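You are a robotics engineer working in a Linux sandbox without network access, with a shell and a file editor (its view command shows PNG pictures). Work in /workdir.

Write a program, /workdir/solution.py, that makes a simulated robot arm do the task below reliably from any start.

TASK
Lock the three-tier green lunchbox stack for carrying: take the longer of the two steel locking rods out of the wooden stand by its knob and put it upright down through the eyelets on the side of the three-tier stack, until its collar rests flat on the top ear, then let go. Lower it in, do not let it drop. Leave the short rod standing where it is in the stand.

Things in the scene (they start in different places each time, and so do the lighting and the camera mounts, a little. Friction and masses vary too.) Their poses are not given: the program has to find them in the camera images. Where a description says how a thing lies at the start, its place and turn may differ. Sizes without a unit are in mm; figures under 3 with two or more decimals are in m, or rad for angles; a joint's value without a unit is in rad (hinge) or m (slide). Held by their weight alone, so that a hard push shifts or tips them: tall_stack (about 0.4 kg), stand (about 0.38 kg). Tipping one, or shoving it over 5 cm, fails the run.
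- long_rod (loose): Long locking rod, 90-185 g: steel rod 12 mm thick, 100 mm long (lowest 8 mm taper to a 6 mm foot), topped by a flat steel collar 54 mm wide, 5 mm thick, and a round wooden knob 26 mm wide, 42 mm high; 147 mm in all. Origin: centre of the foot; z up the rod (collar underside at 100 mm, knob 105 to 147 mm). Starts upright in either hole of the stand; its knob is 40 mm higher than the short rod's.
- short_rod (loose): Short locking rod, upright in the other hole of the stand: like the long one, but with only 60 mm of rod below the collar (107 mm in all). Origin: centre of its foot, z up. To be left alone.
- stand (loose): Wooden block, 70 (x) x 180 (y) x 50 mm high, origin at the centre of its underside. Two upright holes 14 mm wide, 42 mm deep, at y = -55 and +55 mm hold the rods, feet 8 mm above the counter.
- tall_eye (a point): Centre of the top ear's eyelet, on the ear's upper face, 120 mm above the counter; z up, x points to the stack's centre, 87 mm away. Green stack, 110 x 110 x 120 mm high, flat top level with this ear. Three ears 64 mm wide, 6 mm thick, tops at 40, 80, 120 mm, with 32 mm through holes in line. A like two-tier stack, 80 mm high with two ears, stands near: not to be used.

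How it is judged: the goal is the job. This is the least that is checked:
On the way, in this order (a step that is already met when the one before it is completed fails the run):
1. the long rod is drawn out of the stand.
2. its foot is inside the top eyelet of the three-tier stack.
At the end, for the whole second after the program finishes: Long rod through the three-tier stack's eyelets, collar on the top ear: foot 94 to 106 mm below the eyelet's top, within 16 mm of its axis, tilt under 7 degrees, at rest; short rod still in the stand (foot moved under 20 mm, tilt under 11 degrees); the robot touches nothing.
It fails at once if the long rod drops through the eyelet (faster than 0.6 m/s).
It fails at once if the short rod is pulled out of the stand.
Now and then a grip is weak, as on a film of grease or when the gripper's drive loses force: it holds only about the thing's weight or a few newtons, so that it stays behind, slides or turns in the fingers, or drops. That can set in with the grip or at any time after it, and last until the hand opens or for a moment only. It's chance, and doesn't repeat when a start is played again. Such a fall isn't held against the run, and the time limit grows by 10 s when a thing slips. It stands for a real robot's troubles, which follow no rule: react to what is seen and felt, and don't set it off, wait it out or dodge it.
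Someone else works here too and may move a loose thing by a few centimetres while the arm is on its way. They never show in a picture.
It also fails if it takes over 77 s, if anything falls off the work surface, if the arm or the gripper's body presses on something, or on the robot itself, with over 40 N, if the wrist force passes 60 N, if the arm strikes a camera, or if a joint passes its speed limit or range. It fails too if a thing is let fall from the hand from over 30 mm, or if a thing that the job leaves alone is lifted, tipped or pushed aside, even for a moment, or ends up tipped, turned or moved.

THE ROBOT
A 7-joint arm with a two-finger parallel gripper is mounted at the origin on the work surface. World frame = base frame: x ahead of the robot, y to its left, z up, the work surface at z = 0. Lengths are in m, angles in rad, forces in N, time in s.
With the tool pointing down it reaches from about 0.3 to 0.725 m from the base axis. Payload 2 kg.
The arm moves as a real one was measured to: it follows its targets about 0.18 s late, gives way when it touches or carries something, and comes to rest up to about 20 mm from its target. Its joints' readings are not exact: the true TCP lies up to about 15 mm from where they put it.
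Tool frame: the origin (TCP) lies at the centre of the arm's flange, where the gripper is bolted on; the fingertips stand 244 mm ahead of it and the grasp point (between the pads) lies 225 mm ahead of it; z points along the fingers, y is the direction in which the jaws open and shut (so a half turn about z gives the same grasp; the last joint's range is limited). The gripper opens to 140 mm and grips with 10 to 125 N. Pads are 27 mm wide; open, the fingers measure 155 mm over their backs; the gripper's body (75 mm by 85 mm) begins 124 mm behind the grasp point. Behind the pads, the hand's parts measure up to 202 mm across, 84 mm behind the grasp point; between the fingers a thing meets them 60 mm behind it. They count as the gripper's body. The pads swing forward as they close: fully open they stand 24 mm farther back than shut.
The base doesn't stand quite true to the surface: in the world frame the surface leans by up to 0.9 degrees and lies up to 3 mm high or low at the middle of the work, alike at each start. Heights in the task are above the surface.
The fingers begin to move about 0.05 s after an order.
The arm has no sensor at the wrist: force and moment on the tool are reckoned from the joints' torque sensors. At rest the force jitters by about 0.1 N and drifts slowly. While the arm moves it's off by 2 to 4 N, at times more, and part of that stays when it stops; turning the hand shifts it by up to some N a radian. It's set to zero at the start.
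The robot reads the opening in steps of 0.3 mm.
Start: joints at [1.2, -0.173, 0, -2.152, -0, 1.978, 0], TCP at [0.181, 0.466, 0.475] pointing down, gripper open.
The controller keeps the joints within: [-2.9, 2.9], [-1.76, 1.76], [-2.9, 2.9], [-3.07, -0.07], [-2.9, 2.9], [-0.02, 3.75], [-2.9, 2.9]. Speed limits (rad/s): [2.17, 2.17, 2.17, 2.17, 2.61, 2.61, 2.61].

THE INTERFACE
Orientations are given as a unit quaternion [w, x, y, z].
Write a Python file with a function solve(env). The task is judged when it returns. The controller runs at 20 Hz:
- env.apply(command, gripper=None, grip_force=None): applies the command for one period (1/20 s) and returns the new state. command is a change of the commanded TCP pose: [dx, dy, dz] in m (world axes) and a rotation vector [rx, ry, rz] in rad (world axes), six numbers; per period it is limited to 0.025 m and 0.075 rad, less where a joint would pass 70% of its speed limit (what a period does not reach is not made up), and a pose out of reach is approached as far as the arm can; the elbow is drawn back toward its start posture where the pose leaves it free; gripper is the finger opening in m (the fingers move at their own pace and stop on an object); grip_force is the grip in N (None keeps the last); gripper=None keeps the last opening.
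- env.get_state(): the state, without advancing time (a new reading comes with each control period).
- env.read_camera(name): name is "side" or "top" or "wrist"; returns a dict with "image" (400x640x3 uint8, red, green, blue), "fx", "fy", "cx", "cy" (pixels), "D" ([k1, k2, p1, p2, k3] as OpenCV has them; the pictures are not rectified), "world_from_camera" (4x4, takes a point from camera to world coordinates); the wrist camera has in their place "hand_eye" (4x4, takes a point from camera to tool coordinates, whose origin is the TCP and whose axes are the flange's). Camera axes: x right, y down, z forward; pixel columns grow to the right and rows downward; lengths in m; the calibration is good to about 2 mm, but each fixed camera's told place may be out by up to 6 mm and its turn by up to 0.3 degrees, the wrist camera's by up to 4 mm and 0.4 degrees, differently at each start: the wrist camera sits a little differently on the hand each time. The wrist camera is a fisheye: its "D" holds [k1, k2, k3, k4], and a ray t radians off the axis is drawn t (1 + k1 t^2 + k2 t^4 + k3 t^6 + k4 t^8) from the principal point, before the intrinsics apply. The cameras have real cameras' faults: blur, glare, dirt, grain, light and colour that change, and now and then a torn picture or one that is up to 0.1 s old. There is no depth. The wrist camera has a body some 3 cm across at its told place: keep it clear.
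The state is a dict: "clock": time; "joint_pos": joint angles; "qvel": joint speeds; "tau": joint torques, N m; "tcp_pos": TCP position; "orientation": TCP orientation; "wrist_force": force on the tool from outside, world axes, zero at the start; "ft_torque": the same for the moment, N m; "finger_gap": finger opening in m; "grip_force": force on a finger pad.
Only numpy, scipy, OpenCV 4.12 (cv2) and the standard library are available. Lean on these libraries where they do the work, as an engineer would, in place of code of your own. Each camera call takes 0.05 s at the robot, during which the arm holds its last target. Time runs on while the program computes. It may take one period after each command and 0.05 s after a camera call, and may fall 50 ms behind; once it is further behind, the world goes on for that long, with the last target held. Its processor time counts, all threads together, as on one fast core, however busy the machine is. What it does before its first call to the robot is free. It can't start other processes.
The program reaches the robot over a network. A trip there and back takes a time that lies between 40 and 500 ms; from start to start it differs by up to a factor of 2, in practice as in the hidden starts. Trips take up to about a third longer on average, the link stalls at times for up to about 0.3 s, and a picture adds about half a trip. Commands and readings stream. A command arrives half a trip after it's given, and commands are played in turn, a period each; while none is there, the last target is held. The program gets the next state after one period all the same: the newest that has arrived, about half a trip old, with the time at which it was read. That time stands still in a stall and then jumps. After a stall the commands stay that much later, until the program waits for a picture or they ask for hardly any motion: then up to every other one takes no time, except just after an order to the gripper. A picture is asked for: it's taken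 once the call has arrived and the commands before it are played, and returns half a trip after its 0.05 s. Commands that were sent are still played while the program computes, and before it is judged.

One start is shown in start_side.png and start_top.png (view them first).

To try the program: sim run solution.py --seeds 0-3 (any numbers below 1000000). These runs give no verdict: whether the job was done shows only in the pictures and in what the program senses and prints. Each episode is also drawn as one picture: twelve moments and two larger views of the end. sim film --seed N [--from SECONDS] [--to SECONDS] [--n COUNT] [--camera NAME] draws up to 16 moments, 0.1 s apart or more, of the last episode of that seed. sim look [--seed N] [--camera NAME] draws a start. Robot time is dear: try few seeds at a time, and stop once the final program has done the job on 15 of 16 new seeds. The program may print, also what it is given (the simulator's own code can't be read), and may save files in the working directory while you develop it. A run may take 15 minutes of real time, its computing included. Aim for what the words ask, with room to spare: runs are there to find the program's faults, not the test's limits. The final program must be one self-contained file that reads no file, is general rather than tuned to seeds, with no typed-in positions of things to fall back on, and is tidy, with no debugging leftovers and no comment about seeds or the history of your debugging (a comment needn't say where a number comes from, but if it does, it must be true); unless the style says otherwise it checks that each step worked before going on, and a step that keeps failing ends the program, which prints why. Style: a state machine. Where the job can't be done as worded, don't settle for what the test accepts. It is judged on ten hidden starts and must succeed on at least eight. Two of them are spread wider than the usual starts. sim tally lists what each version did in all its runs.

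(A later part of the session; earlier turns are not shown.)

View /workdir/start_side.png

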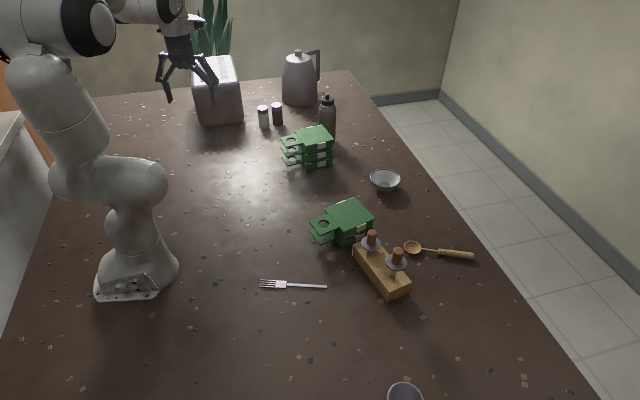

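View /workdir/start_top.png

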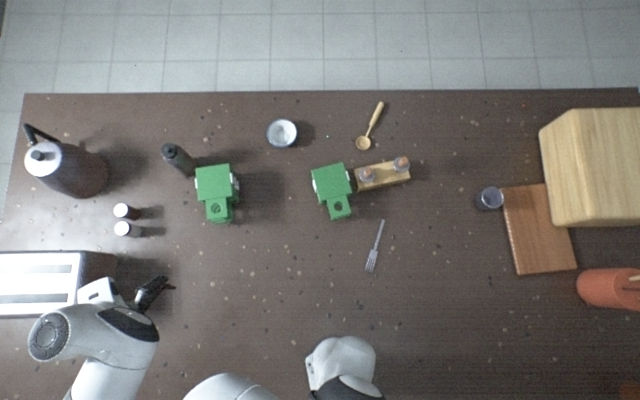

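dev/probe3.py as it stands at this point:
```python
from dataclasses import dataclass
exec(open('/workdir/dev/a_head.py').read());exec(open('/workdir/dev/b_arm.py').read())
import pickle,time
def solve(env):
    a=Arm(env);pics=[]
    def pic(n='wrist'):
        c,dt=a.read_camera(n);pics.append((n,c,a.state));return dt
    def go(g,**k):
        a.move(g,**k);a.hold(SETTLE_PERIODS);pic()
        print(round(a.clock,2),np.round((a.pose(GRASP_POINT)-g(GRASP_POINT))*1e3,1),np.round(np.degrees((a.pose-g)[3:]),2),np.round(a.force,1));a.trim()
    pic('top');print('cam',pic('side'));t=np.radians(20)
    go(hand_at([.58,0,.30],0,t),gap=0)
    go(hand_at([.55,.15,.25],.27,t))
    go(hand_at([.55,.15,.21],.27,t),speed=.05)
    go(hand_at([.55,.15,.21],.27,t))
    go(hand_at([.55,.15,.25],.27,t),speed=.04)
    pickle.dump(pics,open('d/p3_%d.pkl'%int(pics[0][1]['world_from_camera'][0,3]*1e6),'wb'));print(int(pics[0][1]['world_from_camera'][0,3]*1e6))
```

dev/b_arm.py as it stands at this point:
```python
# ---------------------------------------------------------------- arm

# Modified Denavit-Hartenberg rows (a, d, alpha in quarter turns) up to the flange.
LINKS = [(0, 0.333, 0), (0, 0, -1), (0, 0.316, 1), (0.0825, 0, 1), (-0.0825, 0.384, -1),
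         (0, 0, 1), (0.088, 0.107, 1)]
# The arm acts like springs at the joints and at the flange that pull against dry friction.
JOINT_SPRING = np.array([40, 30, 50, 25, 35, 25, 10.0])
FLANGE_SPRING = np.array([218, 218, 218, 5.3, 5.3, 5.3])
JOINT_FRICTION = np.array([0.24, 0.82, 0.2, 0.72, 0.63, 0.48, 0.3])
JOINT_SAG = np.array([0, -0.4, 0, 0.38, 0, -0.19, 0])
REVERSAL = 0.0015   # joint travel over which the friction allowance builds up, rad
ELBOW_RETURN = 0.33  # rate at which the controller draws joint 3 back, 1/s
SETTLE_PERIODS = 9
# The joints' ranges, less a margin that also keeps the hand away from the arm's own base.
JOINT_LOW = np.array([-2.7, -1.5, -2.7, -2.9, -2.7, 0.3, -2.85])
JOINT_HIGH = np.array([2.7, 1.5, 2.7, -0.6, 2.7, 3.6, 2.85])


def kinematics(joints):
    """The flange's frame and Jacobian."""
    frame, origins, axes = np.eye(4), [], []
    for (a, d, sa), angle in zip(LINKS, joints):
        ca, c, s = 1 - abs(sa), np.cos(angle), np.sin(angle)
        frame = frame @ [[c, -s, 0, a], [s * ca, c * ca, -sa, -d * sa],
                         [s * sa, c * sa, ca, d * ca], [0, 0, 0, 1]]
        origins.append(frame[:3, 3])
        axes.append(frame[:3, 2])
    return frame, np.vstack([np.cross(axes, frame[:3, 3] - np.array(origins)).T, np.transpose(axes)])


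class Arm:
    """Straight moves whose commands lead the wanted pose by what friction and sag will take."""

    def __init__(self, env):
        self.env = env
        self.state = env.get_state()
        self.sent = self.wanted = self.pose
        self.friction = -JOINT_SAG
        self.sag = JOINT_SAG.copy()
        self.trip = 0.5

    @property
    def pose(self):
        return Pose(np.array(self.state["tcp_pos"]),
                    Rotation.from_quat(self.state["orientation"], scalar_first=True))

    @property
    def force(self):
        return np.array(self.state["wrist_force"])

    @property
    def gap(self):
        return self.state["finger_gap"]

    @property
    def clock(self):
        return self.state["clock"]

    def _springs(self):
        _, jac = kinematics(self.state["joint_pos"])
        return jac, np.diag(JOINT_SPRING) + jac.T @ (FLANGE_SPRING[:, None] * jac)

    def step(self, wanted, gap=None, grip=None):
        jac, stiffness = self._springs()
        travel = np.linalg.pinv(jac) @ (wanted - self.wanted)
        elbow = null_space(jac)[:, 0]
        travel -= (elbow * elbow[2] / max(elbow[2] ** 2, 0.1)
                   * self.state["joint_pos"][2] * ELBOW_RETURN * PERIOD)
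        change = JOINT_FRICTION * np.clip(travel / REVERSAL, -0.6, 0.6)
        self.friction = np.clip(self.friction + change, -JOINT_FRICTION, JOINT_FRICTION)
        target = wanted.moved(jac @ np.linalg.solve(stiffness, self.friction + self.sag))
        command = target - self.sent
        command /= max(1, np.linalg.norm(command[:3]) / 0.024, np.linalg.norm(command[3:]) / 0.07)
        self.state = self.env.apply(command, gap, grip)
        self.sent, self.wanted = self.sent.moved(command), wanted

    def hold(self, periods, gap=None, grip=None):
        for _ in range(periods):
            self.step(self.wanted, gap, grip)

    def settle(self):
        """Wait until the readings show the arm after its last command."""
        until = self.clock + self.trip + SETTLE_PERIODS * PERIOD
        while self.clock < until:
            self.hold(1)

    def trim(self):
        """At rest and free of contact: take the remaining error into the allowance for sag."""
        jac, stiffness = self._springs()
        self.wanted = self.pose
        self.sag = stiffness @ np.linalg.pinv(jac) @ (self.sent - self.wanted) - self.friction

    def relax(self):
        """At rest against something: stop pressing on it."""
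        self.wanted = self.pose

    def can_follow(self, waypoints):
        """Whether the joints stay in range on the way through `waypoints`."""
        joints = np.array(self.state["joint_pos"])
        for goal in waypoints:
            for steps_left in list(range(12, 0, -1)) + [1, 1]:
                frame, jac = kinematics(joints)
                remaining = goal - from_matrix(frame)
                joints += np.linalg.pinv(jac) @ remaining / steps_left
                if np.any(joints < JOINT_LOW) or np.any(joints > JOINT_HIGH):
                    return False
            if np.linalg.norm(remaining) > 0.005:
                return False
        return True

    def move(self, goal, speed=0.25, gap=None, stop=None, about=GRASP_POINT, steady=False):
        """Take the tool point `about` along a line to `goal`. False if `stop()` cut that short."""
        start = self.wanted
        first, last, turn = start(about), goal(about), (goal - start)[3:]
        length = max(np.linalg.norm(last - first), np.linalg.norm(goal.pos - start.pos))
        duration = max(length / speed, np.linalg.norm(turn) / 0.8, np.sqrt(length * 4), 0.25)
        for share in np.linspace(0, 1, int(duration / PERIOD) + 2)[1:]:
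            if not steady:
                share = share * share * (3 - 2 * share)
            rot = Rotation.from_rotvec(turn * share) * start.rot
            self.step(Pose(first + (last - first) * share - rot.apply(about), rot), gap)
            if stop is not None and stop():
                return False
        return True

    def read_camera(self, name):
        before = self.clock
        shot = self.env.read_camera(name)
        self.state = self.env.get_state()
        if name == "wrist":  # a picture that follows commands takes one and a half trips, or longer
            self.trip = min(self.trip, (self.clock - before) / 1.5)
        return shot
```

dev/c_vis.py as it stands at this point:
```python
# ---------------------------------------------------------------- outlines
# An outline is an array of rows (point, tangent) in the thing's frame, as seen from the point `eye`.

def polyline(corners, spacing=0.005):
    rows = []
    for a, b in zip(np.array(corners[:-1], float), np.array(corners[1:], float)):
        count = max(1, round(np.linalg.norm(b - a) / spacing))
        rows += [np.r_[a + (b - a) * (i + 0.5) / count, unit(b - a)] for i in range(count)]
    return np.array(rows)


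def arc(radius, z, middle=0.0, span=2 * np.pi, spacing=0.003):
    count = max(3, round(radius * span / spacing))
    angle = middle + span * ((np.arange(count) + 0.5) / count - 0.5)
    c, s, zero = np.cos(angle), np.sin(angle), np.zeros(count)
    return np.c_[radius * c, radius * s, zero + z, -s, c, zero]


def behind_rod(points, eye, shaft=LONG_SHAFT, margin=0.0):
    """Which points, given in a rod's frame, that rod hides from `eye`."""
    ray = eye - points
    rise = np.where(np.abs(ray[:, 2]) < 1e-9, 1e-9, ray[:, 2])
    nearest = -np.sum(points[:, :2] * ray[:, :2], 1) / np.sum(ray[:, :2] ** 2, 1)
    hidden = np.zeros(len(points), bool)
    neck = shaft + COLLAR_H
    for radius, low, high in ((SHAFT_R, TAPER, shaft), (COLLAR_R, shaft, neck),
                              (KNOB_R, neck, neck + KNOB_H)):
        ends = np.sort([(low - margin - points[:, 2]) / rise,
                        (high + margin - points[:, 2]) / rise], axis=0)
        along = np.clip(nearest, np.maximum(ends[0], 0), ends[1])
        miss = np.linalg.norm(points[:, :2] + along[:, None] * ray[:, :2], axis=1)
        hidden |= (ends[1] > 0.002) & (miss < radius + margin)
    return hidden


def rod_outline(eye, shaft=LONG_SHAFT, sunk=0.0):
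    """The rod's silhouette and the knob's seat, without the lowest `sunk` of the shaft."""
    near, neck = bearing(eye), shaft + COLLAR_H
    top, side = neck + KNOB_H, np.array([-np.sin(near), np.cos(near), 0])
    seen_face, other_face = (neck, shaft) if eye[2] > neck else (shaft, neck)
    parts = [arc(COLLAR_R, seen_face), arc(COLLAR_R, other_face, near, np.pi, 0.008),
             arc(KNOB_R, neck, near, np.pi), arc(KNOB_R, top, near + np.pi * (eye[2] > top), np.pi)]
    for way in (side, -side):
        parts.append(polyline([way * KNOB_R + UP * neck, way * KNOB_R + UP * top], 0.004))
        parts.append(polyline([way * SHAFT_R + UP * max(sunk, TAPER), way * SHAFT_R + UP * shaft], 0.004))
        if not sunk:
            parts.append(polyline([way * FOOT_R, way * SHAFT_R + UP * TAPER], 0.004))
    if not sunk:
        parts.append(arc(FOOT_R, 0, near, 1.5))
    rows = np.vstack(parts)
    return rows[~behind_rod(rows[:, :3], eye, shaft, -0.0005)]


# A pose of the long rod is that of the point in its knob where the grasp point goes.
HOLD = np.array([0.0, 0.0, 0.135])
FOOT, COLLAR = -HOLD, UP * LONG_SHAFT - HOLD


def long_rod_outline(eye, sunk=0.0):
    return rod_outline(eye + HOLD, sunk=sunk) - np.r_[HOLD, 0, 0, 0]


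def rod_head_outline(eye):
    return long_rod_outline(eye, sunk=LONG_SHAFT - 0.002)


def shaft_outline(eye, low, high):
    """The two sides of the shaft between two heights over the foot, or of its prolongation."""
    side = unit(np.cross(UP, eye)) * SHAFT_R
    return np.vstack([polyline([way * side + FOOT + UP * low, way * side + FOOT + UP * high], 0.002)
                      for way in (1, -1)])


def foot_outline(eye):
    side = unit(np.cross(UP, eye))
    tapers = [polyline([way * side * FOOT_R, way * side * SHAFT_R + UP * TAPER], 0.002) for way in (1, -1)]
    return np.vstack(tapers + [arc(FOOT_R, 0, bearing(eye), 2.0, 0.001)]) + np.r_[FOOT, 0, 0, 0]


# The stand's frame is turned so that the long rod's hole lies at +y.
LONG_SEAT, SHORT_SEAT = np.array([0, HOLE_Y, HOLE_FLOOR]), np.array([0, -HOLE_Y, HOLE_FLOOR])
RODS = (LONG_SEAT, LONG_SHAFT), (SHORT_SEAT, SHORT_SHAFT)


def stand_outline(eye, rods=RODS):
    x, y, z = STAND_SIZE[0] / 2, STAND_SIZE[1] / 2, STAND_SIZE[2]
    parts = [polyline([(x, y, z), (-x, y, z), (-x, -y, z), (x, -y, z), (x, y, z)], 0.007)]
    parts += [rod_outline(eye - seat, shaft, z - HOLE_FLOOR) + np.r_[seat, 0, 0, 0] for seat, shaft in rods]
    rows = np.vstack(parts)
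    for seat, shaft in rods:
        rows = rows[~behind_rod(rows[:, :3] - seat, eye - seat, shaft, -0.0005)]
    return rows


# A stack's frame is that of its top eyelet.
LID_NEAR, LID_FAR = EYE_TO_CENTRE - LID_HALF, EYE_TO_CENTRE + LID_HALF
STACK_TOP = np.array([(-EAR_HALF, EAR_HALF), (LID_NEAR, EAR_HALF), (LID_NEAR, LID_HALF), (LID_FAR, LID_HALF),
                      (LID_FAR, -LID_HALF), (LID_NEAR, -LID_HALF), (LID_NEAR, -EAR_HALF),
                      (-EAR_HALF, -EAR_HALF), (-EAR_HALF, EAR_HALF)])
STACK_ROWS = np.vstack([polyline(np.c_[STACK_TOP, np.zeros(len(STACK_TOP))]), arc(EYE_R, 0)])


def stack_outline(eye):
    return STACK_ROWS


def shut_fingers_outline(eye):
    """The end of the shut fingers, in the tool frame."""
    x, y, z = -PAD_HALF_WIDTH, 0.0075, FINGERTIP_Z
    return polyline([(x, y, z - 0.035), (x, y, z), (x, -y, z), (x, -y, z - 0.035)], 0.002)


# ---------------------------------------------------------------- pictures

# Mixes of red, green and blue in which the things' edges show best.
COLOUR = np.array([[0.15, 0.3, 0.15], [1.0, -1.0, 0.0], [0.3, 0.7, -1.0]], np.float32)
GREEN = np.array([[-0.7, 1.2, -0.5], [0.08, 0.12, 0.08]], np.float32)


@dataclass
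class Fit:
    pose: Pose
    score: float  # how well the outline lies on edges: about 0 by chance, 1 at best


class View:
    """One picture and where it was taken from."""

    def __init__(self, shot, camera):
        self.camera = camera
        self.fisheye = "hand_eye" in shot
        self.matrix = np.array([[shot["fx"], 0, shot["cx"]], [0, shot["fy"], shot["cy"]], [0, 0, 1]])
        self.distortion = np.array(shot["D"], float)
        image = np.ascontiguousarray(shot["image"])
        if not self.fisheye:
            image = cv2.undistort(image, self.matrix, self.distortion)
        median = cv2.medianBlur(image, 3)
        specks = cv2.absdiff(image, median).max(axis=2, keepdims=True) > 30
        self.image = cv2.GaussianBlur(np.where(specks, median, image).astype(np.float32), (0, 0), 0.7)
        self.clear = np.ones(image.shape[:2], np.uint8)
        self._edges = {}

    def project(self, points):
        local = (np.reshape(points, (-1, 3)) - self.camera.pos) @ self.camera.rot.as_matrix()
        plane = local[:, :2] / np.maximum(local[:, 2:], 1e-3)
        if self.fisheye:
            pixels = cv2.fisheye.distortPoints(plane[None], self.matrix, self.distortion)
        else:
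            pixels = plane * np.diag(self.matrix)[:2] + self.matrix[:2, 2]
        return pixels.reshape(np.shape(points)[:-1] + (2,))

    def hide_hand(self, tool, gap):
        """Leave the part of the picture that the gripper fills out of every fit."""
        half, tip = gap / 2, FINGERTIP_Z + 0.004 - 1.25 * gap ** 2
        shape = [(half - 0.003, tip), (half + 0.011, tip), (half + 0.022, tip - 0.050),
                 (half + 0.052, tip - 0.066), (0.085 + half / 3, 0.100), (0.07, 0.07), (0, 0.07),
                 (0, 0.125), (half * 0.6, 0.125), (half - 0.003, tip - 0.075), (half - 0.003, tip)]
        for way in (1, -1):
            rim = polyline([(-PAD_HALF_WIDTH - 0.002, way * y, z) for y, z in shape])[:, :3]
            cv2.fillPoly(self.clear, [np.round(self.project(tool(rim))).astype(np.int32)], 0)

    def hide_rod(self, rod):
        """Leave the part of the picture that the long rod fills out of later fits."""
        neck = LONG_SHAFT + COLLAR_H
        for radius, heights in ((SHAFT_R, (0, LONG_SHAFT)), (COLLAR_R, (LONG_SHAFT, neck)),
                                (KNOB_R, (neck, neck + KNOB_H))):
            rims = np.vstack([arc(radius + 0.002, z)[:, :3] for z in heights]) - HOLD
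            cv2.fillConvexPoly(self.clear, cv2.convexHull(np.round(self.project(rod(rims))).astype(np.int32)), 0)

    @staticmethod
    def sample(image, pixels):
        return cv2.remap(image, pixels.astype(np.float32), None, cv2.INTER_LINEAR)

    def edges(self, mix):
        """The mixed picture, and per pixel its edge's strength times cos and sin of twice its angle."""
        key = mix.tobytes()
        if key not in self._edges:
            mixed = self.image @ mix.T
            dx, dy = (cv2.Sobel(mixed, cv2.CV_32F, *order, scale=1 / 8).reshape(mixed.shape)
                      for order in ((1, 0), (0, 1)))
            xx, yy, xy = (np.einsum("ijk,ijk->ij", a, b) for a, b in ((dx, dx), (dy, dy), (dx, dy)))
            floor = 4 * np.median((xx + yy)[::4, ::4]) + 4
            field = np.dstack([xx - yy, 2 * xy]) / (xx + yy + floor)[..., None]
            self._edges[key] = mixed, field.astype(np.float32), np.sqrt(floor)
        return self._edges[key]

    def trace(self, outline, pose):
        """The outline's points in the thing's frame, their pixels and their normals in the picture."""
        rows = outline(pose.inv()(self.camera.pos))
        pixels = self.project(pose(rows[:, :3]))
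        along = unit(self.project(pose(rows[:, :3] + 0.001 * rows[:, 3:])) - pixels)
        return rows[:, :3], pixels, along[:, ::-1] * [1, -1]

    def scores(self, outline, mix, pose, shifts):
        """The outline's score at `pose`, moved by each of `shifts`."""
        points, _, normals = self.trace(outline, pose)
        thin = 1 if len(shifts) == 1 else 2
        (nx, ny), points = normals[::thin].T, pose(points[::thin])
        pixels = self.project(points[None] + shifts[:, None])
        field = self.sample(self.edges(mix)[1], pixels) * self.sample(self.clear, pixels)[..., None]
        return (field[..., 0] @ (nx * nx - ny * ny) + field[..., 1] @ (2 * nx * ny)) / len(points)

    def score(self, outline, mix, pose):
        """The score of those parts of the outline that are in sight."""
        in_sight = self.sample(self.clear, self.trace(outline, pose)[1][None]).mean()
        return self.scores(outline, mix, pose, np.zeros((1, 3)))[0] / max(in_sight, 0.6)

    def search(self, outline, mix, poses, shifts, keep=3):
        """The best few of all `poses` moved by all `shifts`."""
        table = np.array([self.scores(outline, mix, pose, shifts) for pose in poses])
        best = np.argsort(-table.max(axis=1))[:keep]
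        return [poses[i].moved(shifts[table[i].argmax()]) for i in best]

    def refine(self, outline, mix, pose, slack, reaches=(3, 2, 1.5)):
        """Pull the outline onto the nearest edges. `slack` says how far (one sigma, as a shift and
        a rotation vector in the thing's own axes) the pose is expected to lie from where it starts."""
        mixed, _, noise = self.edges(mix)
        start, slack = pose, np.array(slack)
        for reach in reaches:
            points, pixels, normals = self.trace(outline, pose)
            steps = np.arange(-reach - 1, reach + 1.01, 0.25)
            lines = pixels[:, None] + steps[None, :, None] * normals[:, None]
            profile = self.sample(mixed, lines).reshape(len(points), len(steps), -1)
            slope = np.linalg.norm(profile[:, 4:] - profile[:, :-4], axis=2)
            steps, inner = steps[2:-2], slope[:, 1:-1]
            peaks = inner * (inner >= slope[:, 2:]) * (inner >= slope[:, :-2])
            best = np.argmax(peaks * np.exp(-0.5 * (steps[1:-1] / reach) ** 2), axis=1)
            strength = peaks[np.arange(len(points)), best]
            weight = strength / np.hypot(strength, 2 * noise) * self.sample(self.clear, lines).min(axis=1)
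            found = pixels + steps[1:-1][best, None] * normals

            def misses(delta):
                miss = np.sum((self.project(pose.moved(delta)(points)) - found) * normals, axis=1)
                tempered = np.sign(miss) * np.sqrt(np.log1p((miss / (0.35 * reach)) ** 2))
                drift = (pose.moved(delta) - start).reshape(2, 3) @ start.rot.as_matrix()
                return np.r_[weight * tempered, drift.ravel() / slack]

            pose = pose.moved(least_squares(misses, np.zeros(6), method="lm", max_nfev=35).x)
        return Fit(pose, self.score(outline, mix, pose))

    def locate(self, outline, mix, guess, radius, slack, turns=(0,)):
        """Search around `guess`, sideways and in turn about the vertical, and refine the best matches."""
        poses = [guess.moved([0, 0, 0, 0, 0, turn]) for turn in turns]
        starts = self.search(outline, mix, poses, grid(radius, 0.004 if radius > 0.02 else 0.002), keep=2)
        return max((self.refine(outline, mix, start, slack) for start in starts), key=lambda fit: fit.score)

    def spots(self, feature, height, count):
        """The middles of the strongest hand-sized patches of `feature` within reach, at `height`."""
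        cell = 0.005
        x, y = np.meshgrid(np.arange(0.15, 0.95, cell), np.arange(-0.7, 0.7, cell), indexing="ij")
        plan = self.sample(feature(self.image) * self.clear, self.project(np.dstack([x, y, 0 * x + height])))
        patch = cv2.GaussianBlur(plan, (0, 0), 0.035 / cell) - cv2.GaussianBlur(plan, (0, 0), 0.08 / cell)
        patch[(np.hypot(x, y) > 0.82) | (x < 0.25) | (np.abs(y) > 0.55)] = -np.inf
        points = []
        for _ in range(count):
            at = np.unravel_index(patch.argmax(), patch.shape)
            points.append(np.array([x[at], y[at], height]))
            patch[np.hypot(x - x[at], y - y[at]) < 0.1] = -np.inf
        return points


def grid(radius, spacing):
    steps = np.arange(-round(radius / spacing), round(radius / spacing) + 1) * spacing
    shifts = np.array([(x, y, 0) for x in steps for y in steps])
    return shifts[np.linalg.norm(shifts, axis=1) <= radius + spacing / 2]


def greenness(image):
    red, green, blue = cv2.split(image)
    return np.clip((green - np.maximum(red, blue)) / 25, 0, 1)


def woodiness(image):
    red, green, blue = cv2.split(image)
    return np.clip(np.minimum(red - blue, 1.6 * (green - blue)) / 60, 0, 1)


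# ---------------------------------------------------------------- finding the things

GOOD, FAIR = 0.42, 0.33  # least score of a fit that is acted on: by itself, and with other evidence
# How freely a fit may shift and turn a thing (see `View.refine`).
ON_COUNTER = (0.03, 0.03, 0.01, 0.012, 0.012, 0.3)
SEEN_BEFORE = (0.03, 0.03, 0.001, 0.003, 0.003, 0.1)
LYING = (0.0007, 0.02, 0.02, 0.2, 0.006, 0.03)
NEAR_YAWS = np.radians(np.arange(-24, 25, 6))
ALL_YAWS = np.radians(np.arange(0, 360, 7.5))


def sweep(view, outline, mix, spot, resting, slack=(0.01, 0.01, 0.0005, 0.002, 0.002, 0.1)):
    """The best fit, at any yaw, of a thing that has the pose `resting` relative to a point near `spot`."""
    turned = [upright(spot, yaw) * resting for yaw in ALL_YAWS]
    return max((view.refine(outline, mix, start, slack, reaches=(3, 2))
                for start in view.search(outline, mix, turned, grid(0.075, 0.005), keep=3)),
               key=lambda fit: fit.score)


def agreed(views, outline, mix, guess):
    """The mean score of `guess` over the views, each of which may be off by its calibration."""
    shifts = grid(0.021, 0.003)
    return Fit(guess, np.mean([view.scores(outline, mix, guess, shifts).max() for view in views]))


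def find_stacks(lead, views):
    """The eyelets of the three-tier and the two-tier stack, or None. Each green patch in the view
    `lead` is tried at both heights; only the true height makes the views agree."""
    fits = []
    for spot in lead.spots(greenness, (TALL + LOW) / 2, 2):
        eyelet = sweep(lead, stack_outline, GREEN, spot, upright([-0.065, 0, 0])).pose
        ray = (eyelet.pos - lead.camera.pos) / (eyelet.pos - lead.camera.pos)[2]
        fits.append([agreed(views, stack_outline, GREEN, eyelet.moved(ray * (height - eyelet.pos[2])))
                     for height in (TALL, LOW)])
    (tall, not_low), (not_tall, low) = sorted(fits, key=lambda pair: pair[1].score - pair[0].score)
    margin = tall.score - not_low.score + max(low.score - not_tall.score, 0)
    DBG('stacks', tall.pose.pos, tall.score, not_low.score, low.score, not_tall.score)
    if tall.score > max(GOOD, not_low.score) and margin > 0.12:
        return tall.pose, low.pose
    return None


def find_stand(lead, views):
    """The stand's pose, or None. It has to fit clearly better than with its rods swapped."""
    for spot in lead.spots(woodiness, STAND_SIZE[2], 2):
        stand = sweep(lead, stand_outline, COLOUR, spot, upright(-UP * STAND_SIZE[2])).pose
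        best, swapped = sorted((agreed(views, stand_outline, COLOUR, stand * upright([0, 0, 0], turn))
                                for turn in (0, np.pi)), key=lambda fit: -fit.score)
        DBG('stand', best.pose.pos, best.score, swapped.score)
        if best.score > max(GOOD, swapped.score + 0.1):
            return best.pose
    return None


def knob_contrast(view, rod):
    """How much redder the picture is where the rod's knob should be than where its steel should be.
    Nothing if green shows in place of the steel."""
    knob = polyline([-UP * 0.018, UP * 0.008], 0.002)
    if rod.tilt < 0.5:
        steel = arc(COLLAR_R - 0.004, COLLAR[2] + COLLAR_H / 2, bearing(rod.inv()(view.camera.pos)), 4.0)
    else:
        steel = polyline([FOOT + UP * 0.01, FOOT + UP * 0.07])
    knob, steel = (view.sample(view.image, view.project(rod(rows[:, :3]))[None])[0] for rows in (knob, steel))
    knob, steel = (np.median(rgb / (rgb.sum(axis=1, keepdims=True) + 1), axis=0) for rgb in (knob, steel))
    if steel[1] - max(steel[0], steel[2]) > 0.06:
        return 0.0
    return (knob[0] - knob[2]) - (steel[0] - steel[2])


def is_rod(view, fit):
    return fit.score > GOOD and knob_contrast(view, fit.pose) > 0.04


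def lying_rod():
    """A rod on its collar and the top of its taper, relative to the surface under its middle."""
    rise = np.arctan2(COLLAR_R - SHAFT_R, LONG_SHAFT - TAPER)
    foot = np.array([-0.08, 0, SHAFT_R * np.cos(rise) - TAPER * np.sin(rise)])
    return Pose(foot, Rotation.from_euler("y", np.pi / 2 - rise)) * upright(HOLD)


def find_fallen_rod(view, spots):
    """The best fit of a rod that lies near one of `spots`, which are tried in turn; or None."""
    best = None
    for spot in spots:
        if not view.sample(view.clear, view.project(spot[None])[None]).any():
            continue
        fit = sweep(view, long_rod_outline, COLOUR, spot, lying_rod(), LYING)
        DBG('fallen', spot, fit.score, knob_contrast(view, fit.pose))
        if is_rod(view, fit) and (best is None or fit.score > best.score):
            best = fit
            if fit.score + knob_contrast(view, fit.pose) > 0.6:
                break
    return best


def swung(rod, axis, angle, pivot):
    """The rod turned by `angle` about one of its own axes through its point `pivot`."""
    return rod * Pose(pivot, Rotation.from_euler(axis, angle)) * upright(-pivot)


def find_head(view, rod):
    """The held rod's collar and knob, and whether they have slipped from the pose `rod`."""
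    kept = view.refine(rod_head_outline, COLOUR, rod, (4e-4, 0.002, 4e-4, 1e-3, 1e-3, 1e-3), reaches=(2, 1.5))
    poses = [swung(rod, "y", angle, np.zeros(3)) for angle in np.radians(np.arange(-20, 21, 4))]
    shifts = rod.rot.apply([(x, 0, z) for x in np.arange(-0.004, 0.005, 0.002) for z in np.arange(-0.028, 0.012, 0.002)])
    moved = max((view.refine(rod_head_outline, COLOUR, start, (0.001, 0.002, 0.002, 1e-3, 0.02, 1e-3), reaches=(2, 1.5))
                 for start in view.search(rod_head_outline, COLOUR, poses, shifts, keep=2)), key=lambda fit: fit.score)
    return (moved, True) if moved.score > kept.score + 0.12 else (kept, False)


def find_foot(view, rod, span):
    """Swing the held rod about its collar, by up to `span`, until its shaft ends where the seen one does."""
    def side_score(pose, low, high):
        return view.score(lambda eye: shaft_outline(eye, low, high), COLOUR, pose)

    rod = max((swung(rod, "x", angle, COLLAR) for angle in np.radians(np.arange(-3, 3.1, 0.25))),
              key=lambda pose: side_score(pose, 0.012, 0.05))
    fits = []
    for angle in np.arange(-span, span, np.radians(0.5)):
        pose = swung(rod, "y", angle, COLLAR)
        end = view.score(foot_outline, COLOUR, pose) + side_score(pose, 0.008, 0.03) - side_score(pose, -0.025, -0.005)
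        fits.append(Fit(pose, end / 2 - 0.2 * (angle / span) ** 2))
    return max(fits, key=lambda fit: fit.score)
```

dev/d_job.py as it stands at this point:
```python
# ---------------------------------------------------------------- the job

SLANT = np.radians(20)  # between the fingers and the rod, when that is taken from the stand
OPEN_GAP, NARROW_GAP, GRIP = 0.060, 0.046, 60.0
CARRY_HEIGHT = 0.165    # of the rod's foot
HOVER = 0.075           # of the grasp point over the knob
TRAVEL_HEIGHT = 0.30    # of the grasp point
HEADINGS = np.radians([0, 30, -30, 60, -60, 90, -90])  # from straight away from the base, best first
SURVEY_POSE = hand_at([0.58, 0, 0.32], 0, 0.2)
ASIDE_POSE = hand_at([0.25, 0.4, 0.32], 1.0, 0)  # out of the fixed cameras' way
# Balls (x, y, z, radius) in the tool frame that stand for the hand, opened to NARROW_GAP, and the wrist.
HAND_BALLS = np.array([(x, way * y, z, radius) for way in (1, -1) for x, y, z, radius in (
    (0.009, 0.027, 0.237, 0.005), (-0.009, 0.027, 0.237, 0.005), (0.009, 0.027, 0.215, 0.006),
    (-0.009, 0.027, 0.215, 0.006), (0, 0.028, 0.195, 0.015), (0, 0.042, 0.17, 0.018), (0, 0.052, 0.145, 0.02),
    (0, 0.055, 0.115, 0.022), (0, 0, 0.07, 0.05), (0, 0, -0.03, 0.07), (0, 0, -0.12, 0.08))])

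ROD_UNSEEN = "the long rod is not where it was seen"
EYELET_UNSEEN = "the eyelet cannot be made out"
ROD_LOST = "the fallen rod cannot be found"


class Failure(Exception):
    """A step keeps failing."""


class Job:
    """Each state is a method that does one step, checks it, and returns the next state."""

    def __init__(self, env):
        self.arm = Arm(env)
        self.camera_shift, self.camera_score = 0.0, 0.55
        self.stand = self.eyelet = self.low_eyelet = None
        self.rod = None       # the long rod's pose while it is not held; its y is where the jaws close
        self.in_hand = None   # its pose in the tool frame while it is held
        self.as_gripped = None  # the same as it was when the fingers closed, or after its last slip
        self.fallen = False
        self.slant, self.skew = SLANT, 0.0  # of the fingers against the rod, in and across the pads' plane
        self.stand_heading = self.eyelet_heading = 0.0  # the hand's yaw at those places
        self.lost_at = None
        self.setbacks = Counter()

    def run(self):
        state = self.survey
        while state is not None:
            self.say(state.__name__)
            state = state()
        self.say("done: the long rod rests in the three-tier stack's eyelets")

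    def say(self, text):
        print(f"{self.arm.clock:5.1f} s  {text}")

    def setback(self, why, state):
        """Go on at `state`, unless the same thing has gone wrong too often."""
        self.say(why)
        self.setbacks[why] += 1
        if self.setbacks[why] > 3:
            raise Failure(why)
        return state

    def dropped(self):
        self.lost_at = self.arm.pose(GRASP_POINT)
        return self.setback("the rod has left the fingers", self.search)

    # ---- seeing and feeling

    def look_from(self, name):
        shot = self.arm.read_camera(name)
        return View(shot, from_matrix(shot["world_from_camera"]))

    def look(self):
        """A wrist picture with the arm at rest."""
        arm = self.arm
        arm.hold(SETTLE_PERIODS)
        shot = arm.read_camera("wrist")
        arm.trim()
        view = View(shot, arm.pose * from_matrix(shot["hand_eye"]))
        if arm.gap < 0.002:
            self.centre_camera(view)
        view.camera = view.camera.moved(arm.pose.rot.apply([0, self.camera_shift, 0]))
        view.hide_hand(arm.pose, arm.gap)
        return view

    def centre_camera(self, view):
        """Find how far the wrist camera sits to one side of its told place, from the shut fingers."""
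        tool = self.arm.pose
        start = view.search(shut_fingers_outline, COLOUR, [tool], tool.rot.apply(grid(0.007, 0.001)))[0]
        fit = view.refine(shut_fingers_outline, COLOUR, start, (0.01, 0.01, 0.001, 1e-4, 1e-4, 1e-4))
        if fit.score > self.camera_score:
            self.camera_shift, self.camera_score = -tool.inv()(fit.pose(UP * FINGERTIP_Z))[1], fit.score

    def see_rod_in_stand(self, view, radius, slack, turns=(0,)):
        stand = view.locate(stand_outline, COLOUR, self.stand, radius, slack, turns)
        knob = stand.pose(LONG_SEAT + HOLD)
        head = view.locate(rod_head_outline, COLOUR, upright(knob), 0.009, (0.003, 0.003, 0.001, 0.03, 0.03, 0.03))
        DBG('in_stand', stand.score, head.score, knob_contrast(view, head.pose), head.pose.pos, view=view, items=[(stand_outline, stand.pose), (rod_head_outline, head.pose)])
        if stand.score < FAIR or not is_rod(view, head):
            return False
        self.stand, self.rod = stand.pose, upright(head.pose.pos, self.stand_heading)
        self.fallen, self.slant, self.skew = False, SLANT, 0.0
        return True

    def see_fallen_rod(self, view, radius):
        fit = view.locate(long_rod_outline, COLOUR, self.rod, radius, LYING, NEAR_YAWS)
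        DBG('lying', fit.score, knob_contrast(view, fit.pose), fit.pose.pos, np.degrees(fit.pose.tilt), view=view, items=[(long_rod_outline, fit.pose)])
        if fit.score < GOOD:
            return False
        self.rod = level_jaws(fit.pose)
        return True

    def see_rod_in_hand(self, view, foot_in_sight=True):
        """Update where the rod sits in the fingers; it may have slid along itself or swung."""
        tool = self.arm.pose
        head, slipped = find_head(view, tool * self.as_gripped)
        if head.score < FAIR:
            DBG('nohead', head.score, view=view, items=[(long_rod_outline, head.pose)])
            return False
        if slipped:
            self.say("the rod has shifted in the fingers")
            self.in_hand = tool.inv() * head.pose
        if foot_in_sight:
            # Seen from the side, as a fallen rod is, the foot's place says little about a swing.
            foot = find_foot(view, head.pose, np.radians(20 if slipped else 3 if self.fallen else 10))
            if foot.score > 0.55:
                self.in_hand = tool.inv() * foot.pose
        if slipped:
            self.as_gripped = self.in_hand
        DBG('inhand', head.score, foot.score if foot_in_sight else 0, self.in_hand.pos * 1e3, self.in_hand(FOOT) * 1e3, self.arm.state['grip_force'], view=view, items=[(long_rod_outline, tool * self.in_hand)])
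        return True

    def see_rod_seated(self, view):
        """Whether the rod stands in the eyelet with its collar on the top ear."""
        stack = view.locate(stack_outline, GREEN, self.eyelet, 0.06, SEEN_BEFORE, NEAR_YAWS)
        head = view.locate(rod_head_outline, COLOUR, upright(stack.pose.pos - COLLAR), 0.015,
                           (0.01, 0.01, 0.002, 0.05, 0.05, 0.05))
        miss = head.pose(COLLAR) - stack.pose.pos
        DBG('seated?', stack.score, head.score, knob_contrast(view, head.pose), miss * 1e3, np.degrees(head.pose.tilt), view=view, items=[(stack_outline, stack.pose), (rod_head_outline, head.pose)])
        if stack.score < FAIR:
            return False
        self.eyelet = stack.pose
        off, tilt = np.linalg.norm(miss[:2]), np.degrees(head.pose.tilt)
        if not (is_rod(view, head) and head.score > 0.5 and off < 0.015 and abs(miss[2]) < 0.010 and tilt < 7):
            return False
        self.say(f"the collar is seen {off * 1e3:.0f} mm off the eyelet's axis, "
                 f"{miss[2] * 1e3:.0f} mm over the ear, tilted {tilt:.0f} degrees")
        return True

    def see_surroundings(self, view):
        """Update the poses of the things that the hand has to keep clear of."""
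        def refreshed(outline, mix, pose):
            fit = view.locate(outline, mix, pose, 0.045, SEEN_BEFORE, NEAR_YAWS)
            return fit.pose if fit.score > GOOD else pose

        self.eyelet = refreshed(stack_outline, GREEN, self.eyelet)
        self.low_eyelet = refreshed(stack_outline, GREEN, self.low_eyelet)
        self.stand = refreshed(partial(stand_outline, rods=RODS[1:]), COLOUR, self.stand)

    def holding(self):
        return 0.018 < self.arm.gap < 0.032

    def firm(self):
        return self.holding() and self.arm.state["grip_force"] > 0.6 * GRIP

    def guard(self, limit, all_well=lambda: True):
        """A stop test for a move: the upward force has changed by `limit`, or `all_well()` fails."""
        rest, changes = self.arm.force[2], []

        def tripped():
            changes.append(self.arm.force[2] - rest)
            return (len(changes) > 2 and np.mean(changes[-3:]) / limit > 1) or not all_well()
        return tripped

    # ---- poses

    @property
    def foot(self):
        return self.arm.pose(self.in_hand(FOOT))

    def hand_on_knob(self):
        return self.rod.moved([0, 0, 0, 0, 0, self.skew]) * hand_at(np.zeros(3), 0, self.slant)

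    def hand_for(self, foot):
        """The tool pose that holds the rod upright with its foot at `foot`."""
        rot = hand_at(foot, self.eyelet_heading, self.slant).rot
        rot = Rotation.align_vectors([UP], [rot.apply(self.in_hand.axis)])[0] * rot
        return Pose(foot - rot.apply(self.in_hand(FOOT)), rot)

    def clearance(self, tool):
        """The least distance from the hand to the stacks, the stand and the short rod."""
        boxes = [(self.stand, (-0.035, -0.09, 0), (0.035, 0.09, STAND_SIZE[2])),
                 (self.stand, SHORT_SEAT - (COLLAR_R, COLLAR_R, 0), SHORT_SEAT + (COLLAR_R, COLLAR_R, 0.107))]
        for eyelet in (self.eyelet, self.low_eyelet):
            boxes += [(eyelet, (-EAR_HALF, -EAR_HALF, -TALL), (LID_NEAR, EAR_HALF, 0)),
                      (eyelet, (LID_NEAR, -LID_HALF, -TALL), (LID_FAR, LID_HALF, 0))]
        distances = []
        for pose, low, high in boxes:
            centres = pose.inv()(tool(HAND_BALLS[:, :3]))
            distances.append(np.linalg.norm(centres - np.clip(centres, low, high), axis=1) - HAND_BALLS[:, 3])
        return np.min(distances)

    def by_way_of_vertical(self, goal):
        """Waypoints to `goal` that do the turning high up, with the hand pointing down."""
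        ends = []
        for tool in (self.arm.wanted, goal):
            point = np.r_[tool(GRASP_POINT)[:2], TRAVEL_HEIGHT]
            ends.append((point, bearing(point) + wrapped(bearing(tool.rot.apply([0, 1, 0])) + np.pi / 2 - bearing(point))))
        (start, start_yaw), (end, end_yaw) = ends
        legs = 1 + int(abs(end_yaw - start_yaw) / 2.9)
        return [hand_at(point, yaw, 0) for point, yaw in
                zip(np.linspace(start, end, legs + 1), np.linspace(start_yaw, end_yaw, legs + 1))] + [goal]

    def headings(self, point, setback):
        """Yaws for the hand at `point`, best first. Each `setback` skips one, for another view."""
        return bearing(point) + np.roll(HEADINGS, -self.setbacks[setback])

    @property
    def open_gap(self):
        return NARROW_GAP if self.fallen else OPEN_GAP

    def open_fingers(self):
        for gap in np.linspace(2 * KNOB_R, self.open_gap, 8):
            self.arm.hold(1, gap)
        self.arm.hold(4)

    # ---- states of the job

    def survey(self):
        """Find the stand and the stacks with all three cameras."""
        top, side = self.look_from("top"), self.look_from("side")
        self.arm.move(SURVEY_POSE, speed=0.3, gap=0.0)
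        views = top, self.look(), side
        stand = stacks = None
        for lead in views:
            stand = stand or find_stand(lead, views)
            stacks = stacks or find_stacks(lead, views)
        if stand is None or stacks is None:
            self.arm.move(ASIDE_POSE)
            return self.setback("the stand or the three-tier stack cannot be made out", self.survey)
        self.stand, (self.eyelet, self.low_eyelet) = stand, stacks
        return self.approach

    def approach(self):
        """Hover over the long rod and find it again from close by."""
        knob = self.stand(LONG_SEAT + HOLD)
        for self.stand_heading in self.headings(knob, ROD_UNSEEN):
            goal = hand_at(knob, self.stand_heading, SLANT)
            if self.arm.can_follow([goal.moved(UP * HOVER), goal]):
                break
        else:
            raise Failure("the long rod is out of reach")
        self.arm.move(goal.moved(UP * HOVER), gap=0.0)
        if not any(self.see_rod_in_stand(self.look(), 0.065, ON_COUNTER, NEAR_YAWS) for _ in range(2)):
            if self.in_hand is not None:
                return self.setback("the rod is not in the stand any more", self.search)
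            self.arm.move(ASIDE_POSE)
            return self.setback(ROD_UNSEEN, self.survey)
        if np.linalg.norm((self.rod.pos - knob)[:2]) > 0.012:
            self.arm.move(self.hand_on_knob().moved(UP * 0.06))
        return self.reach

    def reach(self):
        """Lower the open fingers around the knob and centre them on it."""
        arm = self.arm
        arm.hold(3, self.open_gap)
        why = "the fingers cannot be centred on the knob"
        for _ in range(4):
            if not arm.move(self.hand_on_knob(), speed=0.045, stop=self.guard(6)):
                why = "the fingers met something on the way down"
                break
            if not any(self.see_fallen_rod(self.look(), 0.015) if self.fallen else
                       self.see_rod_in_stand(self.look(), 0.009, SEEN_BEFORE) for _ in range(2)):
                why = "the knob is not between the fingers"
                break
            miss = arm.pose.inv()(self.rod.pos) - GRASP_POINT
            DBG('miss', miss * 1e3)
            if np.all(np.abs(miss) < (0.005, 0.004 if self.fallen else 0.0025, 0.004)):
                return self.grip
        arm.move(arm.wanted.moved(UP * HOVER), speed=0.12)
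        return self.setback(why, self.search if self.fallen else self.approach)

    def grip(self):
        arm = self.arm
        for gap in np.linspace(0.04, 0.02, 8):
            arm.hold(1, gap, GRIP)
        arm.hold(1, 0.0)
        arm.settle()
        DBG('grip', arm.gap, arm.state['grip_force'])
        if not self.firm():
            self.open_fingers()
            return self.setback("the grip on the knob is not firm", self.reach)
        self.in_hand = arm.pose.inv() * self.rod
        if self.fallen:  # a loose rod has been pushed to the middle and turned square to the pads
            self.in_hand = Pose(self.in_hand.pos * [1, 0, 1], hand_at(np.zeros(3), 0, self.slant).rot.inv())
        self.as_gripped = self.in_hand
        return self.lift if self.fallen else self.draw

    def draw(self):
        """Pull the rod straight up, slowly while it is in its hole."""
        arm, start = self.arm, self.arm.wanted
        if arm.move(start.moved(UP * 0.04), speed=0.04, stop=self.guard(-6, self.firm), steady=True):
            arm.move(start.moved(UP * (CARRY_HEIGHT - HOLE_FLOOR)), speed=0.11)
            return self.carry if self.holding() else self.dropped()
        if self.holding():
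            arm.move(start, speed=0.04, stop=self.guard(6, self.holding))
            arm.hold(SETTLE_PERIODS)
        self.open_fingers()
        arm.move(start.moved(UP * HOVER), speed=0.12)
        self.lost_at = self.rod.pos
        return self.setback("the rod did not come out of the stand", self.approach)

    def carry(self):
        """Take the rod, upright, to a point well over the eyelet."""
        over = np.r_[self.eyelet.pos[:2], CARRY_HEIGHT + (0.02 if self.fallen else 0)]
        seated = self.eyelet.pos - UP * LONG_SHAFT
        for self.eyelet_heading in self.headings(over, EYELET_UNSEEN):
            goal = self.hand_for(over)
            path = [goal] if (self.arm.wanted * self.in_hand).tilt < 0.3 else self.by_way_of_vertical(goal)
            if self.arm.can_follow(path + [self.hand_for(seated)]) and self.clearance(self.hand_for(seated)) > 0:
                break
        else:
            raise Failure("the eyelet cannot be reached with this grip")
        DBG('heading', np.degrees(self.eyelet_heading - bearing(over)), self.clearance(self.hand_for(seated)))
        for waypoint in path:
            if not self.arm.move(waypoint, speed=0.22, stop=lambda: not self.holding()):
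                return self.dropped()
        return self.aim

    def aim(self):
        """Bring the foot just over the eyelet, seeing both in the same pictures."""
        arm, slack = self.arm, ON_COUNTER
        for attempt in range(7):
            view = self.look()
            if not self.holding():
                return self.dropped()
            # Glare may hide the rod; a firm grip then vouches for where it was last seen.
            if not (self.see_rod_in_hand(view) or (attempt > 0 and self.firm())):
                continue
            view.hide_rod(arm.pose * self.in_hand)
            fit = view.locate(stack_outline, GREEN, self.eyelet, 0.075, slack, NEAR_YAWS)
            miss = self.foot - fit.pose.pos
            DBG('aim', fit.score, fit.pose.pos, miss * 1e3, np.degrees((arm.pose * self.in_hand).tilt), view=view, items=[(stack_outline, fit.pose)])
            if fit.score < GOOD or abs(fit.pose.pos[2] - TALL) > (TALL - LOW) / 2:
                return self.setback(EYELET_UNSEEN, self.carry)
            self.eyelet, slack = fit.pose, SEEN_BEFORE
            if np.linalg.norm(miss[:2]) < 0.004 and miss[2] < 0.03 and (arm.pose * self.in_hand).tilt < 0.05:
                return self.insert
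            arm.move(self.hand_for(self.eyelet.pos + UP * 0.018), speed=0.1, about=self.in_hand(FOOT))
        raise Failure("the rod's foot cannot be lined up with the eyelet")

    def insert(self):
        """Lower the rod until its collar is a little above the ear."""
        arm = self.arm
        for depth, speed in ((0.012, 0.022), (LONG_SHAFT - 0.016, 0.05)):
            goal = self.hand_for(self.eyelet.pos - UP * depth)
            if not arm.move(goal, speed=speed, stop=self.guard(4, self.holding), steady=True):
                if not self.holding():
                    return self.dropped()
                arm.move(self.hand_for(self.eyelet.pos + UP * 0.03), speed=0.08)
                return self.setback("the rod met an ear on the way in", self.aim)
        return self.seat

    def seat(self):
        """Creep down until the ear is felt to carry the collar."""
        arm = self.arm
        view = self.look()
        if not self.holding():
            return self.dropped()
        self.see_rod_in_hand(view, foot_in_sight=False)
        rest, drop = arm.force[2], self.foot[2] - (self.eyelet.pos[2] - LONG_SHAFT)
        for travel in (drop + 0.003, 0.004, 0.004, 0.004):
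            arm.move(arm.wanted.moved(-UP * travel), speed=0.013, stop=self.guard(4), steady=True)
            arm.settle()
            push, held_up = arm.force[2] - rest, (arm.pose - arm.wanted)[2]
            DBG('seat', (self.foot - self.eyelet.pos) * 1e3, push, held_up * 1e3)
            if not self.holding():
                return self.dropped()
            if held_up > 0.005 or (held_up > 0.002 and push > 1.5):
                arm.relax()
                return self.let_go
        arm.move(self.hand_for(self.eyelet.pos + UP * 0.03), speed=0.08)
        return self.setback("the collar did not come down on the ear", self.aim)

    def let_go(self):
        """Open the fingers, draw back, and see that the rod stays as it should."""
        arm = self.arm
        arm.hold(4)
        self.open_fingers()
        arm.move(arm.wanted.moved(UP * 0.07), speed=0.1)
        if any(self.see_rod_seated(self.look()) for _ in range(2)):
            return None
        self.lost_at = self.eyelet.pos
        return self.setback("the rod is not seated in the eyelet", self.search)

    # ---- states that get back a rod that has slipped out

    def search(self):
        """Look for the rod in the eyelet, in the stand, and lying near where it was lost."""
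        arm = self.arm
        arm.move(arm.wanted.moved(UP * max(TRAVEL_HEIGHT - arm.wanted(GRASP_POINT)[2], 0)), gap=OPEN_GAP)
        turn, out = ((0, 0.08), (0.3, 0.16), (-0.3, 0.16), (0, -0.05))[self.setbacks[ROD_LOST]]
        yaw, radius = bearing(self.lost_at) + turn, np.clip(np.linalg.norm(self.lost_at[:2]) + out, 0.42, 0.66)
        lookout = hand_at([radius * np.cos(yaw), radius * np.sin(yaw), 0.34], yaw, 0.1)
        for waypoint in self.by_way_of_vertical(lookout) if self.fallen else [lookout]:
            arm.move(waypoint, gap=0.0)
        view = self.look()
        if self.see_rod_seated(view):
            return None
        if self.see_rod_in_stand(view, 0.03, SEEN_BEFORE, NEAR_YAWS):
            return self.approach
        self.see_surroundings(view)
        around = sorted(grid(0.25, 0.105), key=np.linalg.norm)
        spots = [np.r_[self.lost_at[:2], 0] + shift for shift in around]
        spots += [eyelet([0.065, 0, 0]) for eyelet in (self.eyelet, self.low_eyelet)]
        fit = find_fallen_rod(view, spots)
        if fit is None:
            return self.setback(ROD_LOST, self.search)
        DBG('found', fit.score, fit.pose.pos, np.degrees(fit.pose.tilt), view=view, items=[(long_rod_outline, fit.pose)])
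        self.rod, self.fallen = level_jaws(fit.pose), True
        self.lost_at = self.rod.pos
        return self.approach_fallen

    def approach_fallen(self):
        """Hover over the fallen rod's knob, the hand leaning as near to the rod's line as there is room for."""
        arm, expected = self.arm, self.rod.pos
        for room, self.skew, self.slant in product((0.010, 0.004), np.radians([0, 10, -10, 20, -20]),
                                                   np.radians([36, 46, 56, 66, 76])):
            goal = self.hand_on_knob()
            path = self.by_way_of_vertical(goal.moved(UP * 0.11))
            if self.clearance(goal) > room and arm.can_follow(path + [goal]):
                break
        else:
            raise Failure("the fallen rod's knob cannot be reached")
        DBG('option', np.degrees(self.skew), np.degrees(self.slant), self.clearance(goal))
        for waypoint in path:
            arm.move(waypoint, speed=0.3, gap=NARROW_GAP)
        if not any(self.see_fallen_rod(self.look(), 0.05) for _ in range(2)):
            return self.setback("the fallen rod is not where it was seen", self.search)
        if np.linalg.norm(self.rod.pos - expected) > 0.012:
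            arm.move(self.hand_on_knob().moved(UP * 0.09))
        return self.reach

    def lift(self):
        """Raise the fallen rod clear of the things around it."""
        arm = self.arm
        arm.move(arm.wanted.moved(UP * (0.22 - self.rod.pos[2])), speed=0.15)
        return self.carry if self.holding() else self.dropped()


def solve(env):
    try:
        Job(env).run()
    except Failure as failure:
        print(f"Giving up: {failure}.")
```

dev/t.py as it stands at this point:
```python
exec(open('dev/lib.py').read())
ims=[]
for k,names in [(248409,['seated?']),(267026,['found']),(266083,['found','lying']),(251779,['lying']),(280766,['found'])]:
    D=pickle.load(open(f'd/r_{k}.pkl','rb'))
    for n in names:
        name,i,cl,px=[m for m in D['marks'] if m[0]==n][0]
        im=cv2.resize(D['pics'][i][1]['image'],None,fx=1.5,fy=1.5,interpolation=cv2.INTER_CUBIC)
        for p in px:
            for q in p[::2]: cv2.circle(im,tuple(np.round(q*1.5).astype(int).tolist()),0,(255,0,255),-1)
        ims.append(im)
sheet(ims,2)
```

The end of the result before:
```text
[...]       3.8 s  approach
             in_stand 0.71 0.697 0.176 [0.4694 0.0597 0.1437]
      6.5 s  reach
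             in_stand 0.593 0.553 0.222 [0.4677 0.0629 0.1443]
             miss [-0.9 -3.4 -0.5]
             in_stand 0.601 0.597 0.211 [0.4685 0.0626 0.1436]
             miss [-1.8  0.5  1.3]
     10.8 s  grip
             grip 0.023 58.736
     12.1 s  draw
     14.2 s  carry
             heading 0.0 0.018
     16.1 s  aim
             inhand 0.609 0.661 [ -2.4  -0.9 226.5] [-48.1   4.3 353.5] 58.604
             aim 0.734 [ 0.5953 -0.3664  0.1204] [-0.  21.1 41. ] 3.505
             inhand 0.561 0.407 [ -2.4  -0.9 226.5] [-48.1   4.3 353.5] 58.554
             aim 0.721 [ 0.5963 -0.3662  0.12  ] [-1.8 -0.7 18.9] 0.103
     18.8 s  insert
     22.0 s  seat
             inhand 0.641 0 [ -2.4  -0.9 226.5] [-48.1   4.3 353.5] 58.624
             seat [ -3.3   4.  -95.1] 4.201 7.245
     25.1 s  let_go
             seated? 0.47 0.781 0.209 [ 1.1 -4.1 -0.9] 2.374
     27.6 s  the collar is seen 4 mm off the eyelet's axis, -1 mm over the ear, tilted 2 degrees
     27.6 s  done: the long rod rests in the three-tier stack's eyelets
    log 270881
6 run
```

```bash
cd /workdir; python3 - <<'E'
def sub(s,a,b):
    assert a in s,a
    return s.replace(a,b)
s=open('dev/a_head.py').read()
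s=s.rstrip('\n')+'''


def between(start, goal, share, about=GRASP_POINT):
    """The tool pose `share` of the way to `goal`, its point `about` going round the base's axis."""
    first, last = (np.array([np.hypot(*point[:2]), bearing(point), point[2]])
                   for point in (start(about), goal(about)))
    radius, angle, height = first + (last - first) * share
    rot = Rotation.from_rotvec((goal - start)[3:] * share) * start.rot
    return Pose([radius * np.cos(angle), radius * np.sin(angle), height] - rot.apply(about), rot)


'''
open('dev/a_head.py','w').write(s)
s=open('dev/b_arm.py').read()
a=s.index('        joints = np.array(self.state["joint_pos"])\n        for goal');b=s.index("    def move(")
s=s[:a]+'''        joints, start = np.array(self.state["joint_pos"]), self.wanted
        for goal in waypoints:
            for share in np.r_[np.linspace(0, 1, 13)[1:], 1, 1]:
                frame, jac = kinematics(joints)
                remaining = between(start, goal, share) - from_matrix(frame)
                joints += np.linalg.pinv(jac) @ remaining
                if np.any(joints < JOINT_LOW) or np.any(joints > JOINT_HIGH):
                    return False
            if np.linalg.norm(remaining) > 0.005:
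                return False
            start = goal
        return True

'''+s[b:]
s=sub(s,"along a line to `goal`.","to `goal`.")
s=sub(s,'''        first, last, turn = start(about), goal(about), (goal - start)[3:]
        length = max(np.linalg.norm(last - first), np.linalg.norm(goal.pos - start.pos))
        duration = max(length / speed, np.linalg.norm(turn) / 0.8,''','''        length = max(np.linalg.norm(goal(about) - start(about)), np.linalg.norm(goal.pos - start.pos))
        duration = max(length / speed, np.linalg.norm((goal - start)[3:]) / 0.8,''')
s=sub(s,'''            rot = Rotation.from_rotvec(turn * share) * start.rot
            self.step(Pose(first + (last - first) * share - rot.apply(about), rot), gap)''','''            self.step(between(start, goal, share, about), gap)''')
s=sub(s,'"""Straight moves whose','"""Moves whose')
open('dev/b_arm.py','w').write(s)
s=open('dev/c_vis.py').read()
s=sub(s,"STAND_SIZE[2], 2):","STAND_SIZE[2], 4):")
open('dev/c_vis.py','w').write(s)
s=open('dev/d_job.py').read()
s=sub(s,"(drop + 0.003, 0.004, 0.004, 0.004)","(drop + 0.003, 0.003, 0.003, 0.004, 0.004)")
s=sub(s,"        self.rod = level_jaws(fit.pose)\n        return True","""        if self.skew:  # the hand has no room to follow the rod round
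            self.skew += wrapped(bearing(self.rod.axis) - bearing(fit.pose.axis))
        self.rod = level_jaws(fit.pose)
        return True""")
s=sub(s,"        self.in_hand = arm.pose.inv() * self.rod\n","""        if abs(self.skew) > np.radians(8):
            self.open_fingers()
            return self.setback("the pads have turned the fallen rod, so it is gripped afresh", self.reach)
        self.in_hand = arm.pose.inv() * self.rod
""")
s=sub(s,"self.see_fallen_rod(self.look(), 0.015)","self.see_fallen_rod(self.look(), 0.025)")
open('dev/d_job.py','w').write(s)
E
cat > dev/t.py <<'E'
exec(open('dev/lib.py').read());DBG=lambda *a,**k:0;exec(open('dev/d_job.py').read())
class Env:
    q=np.array([1.2,-.173,0,-2.152,0,1.978,0])
    def __init__(s): s.q=s.q.copy()
    def get_state(s):
        T=from_matrix(kinematics(s.q)[0]);return dict(joint_pos=s.q.copy(),tcp_pos=T.pos,orientation=T.rot.as_quat(scalar_first=True),clock=0)
def go(j,g):
    e=j.arm.env;st=j.arm.wanted
    for u in np.r_[np.linspace(0,1,15),1,1]:
        f,J=kinematics(e.q);n=null_space(J)[:,0];e.q+=np.linalg.pinv(J)@(between(st,g,u)-from_matrix(f))-n*n[2]/max(n[2]**2,.1)*e.q[2]*.08
    j.arm.state=e.get_state();j.arm.wanted=g
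r=np.random.default_rng(0);C=Counter()
for i in range(200):
    j=Job(Env());go(j,SURVEY_POSE)
    k=np.array([r.uniform(.33,.74),r.uniform(-.45,.45),.143]);e=np.array([r.uniform(.28,.68),r.uniform(-.48,.48),.12])
    for h in j.headings(k,'a'):
        g=hand_at(k,h,SLANT)
        if j.arm.can_follow([g.moved(UP*HOVER),g]):break
    else: print('stand',k,np.hypot(*k[:2]));continue
    C['s',round(np.degrees(h-bearing(k)))]+=1;go(j,g);j.in_hand=g.inv()*upright(k,h);go(j,g.moved(UP*.157))
    for j.eyelet_heading in j.headings(e,'a'):
        if j.arm.can_follow([j.hand_for(e+UP*.045),j.hand_for(e-UP*.1)]):break
    else: print('eye',k,e,np.hypot(*e[:2]));continue
    C['e',round(np.degrees(j.eyelet_heading-bearing(e)))]+=1
print(C)
E
python3 dev/t.py
```

```text
Counter({('s', 0): 180, ('e', 0): 170, ('e', 60): 16, ('s', 60): 14, ('e', 30): 9, ('s', 30): 5, ('e', 90): 5, ('s', 90): 1})
```

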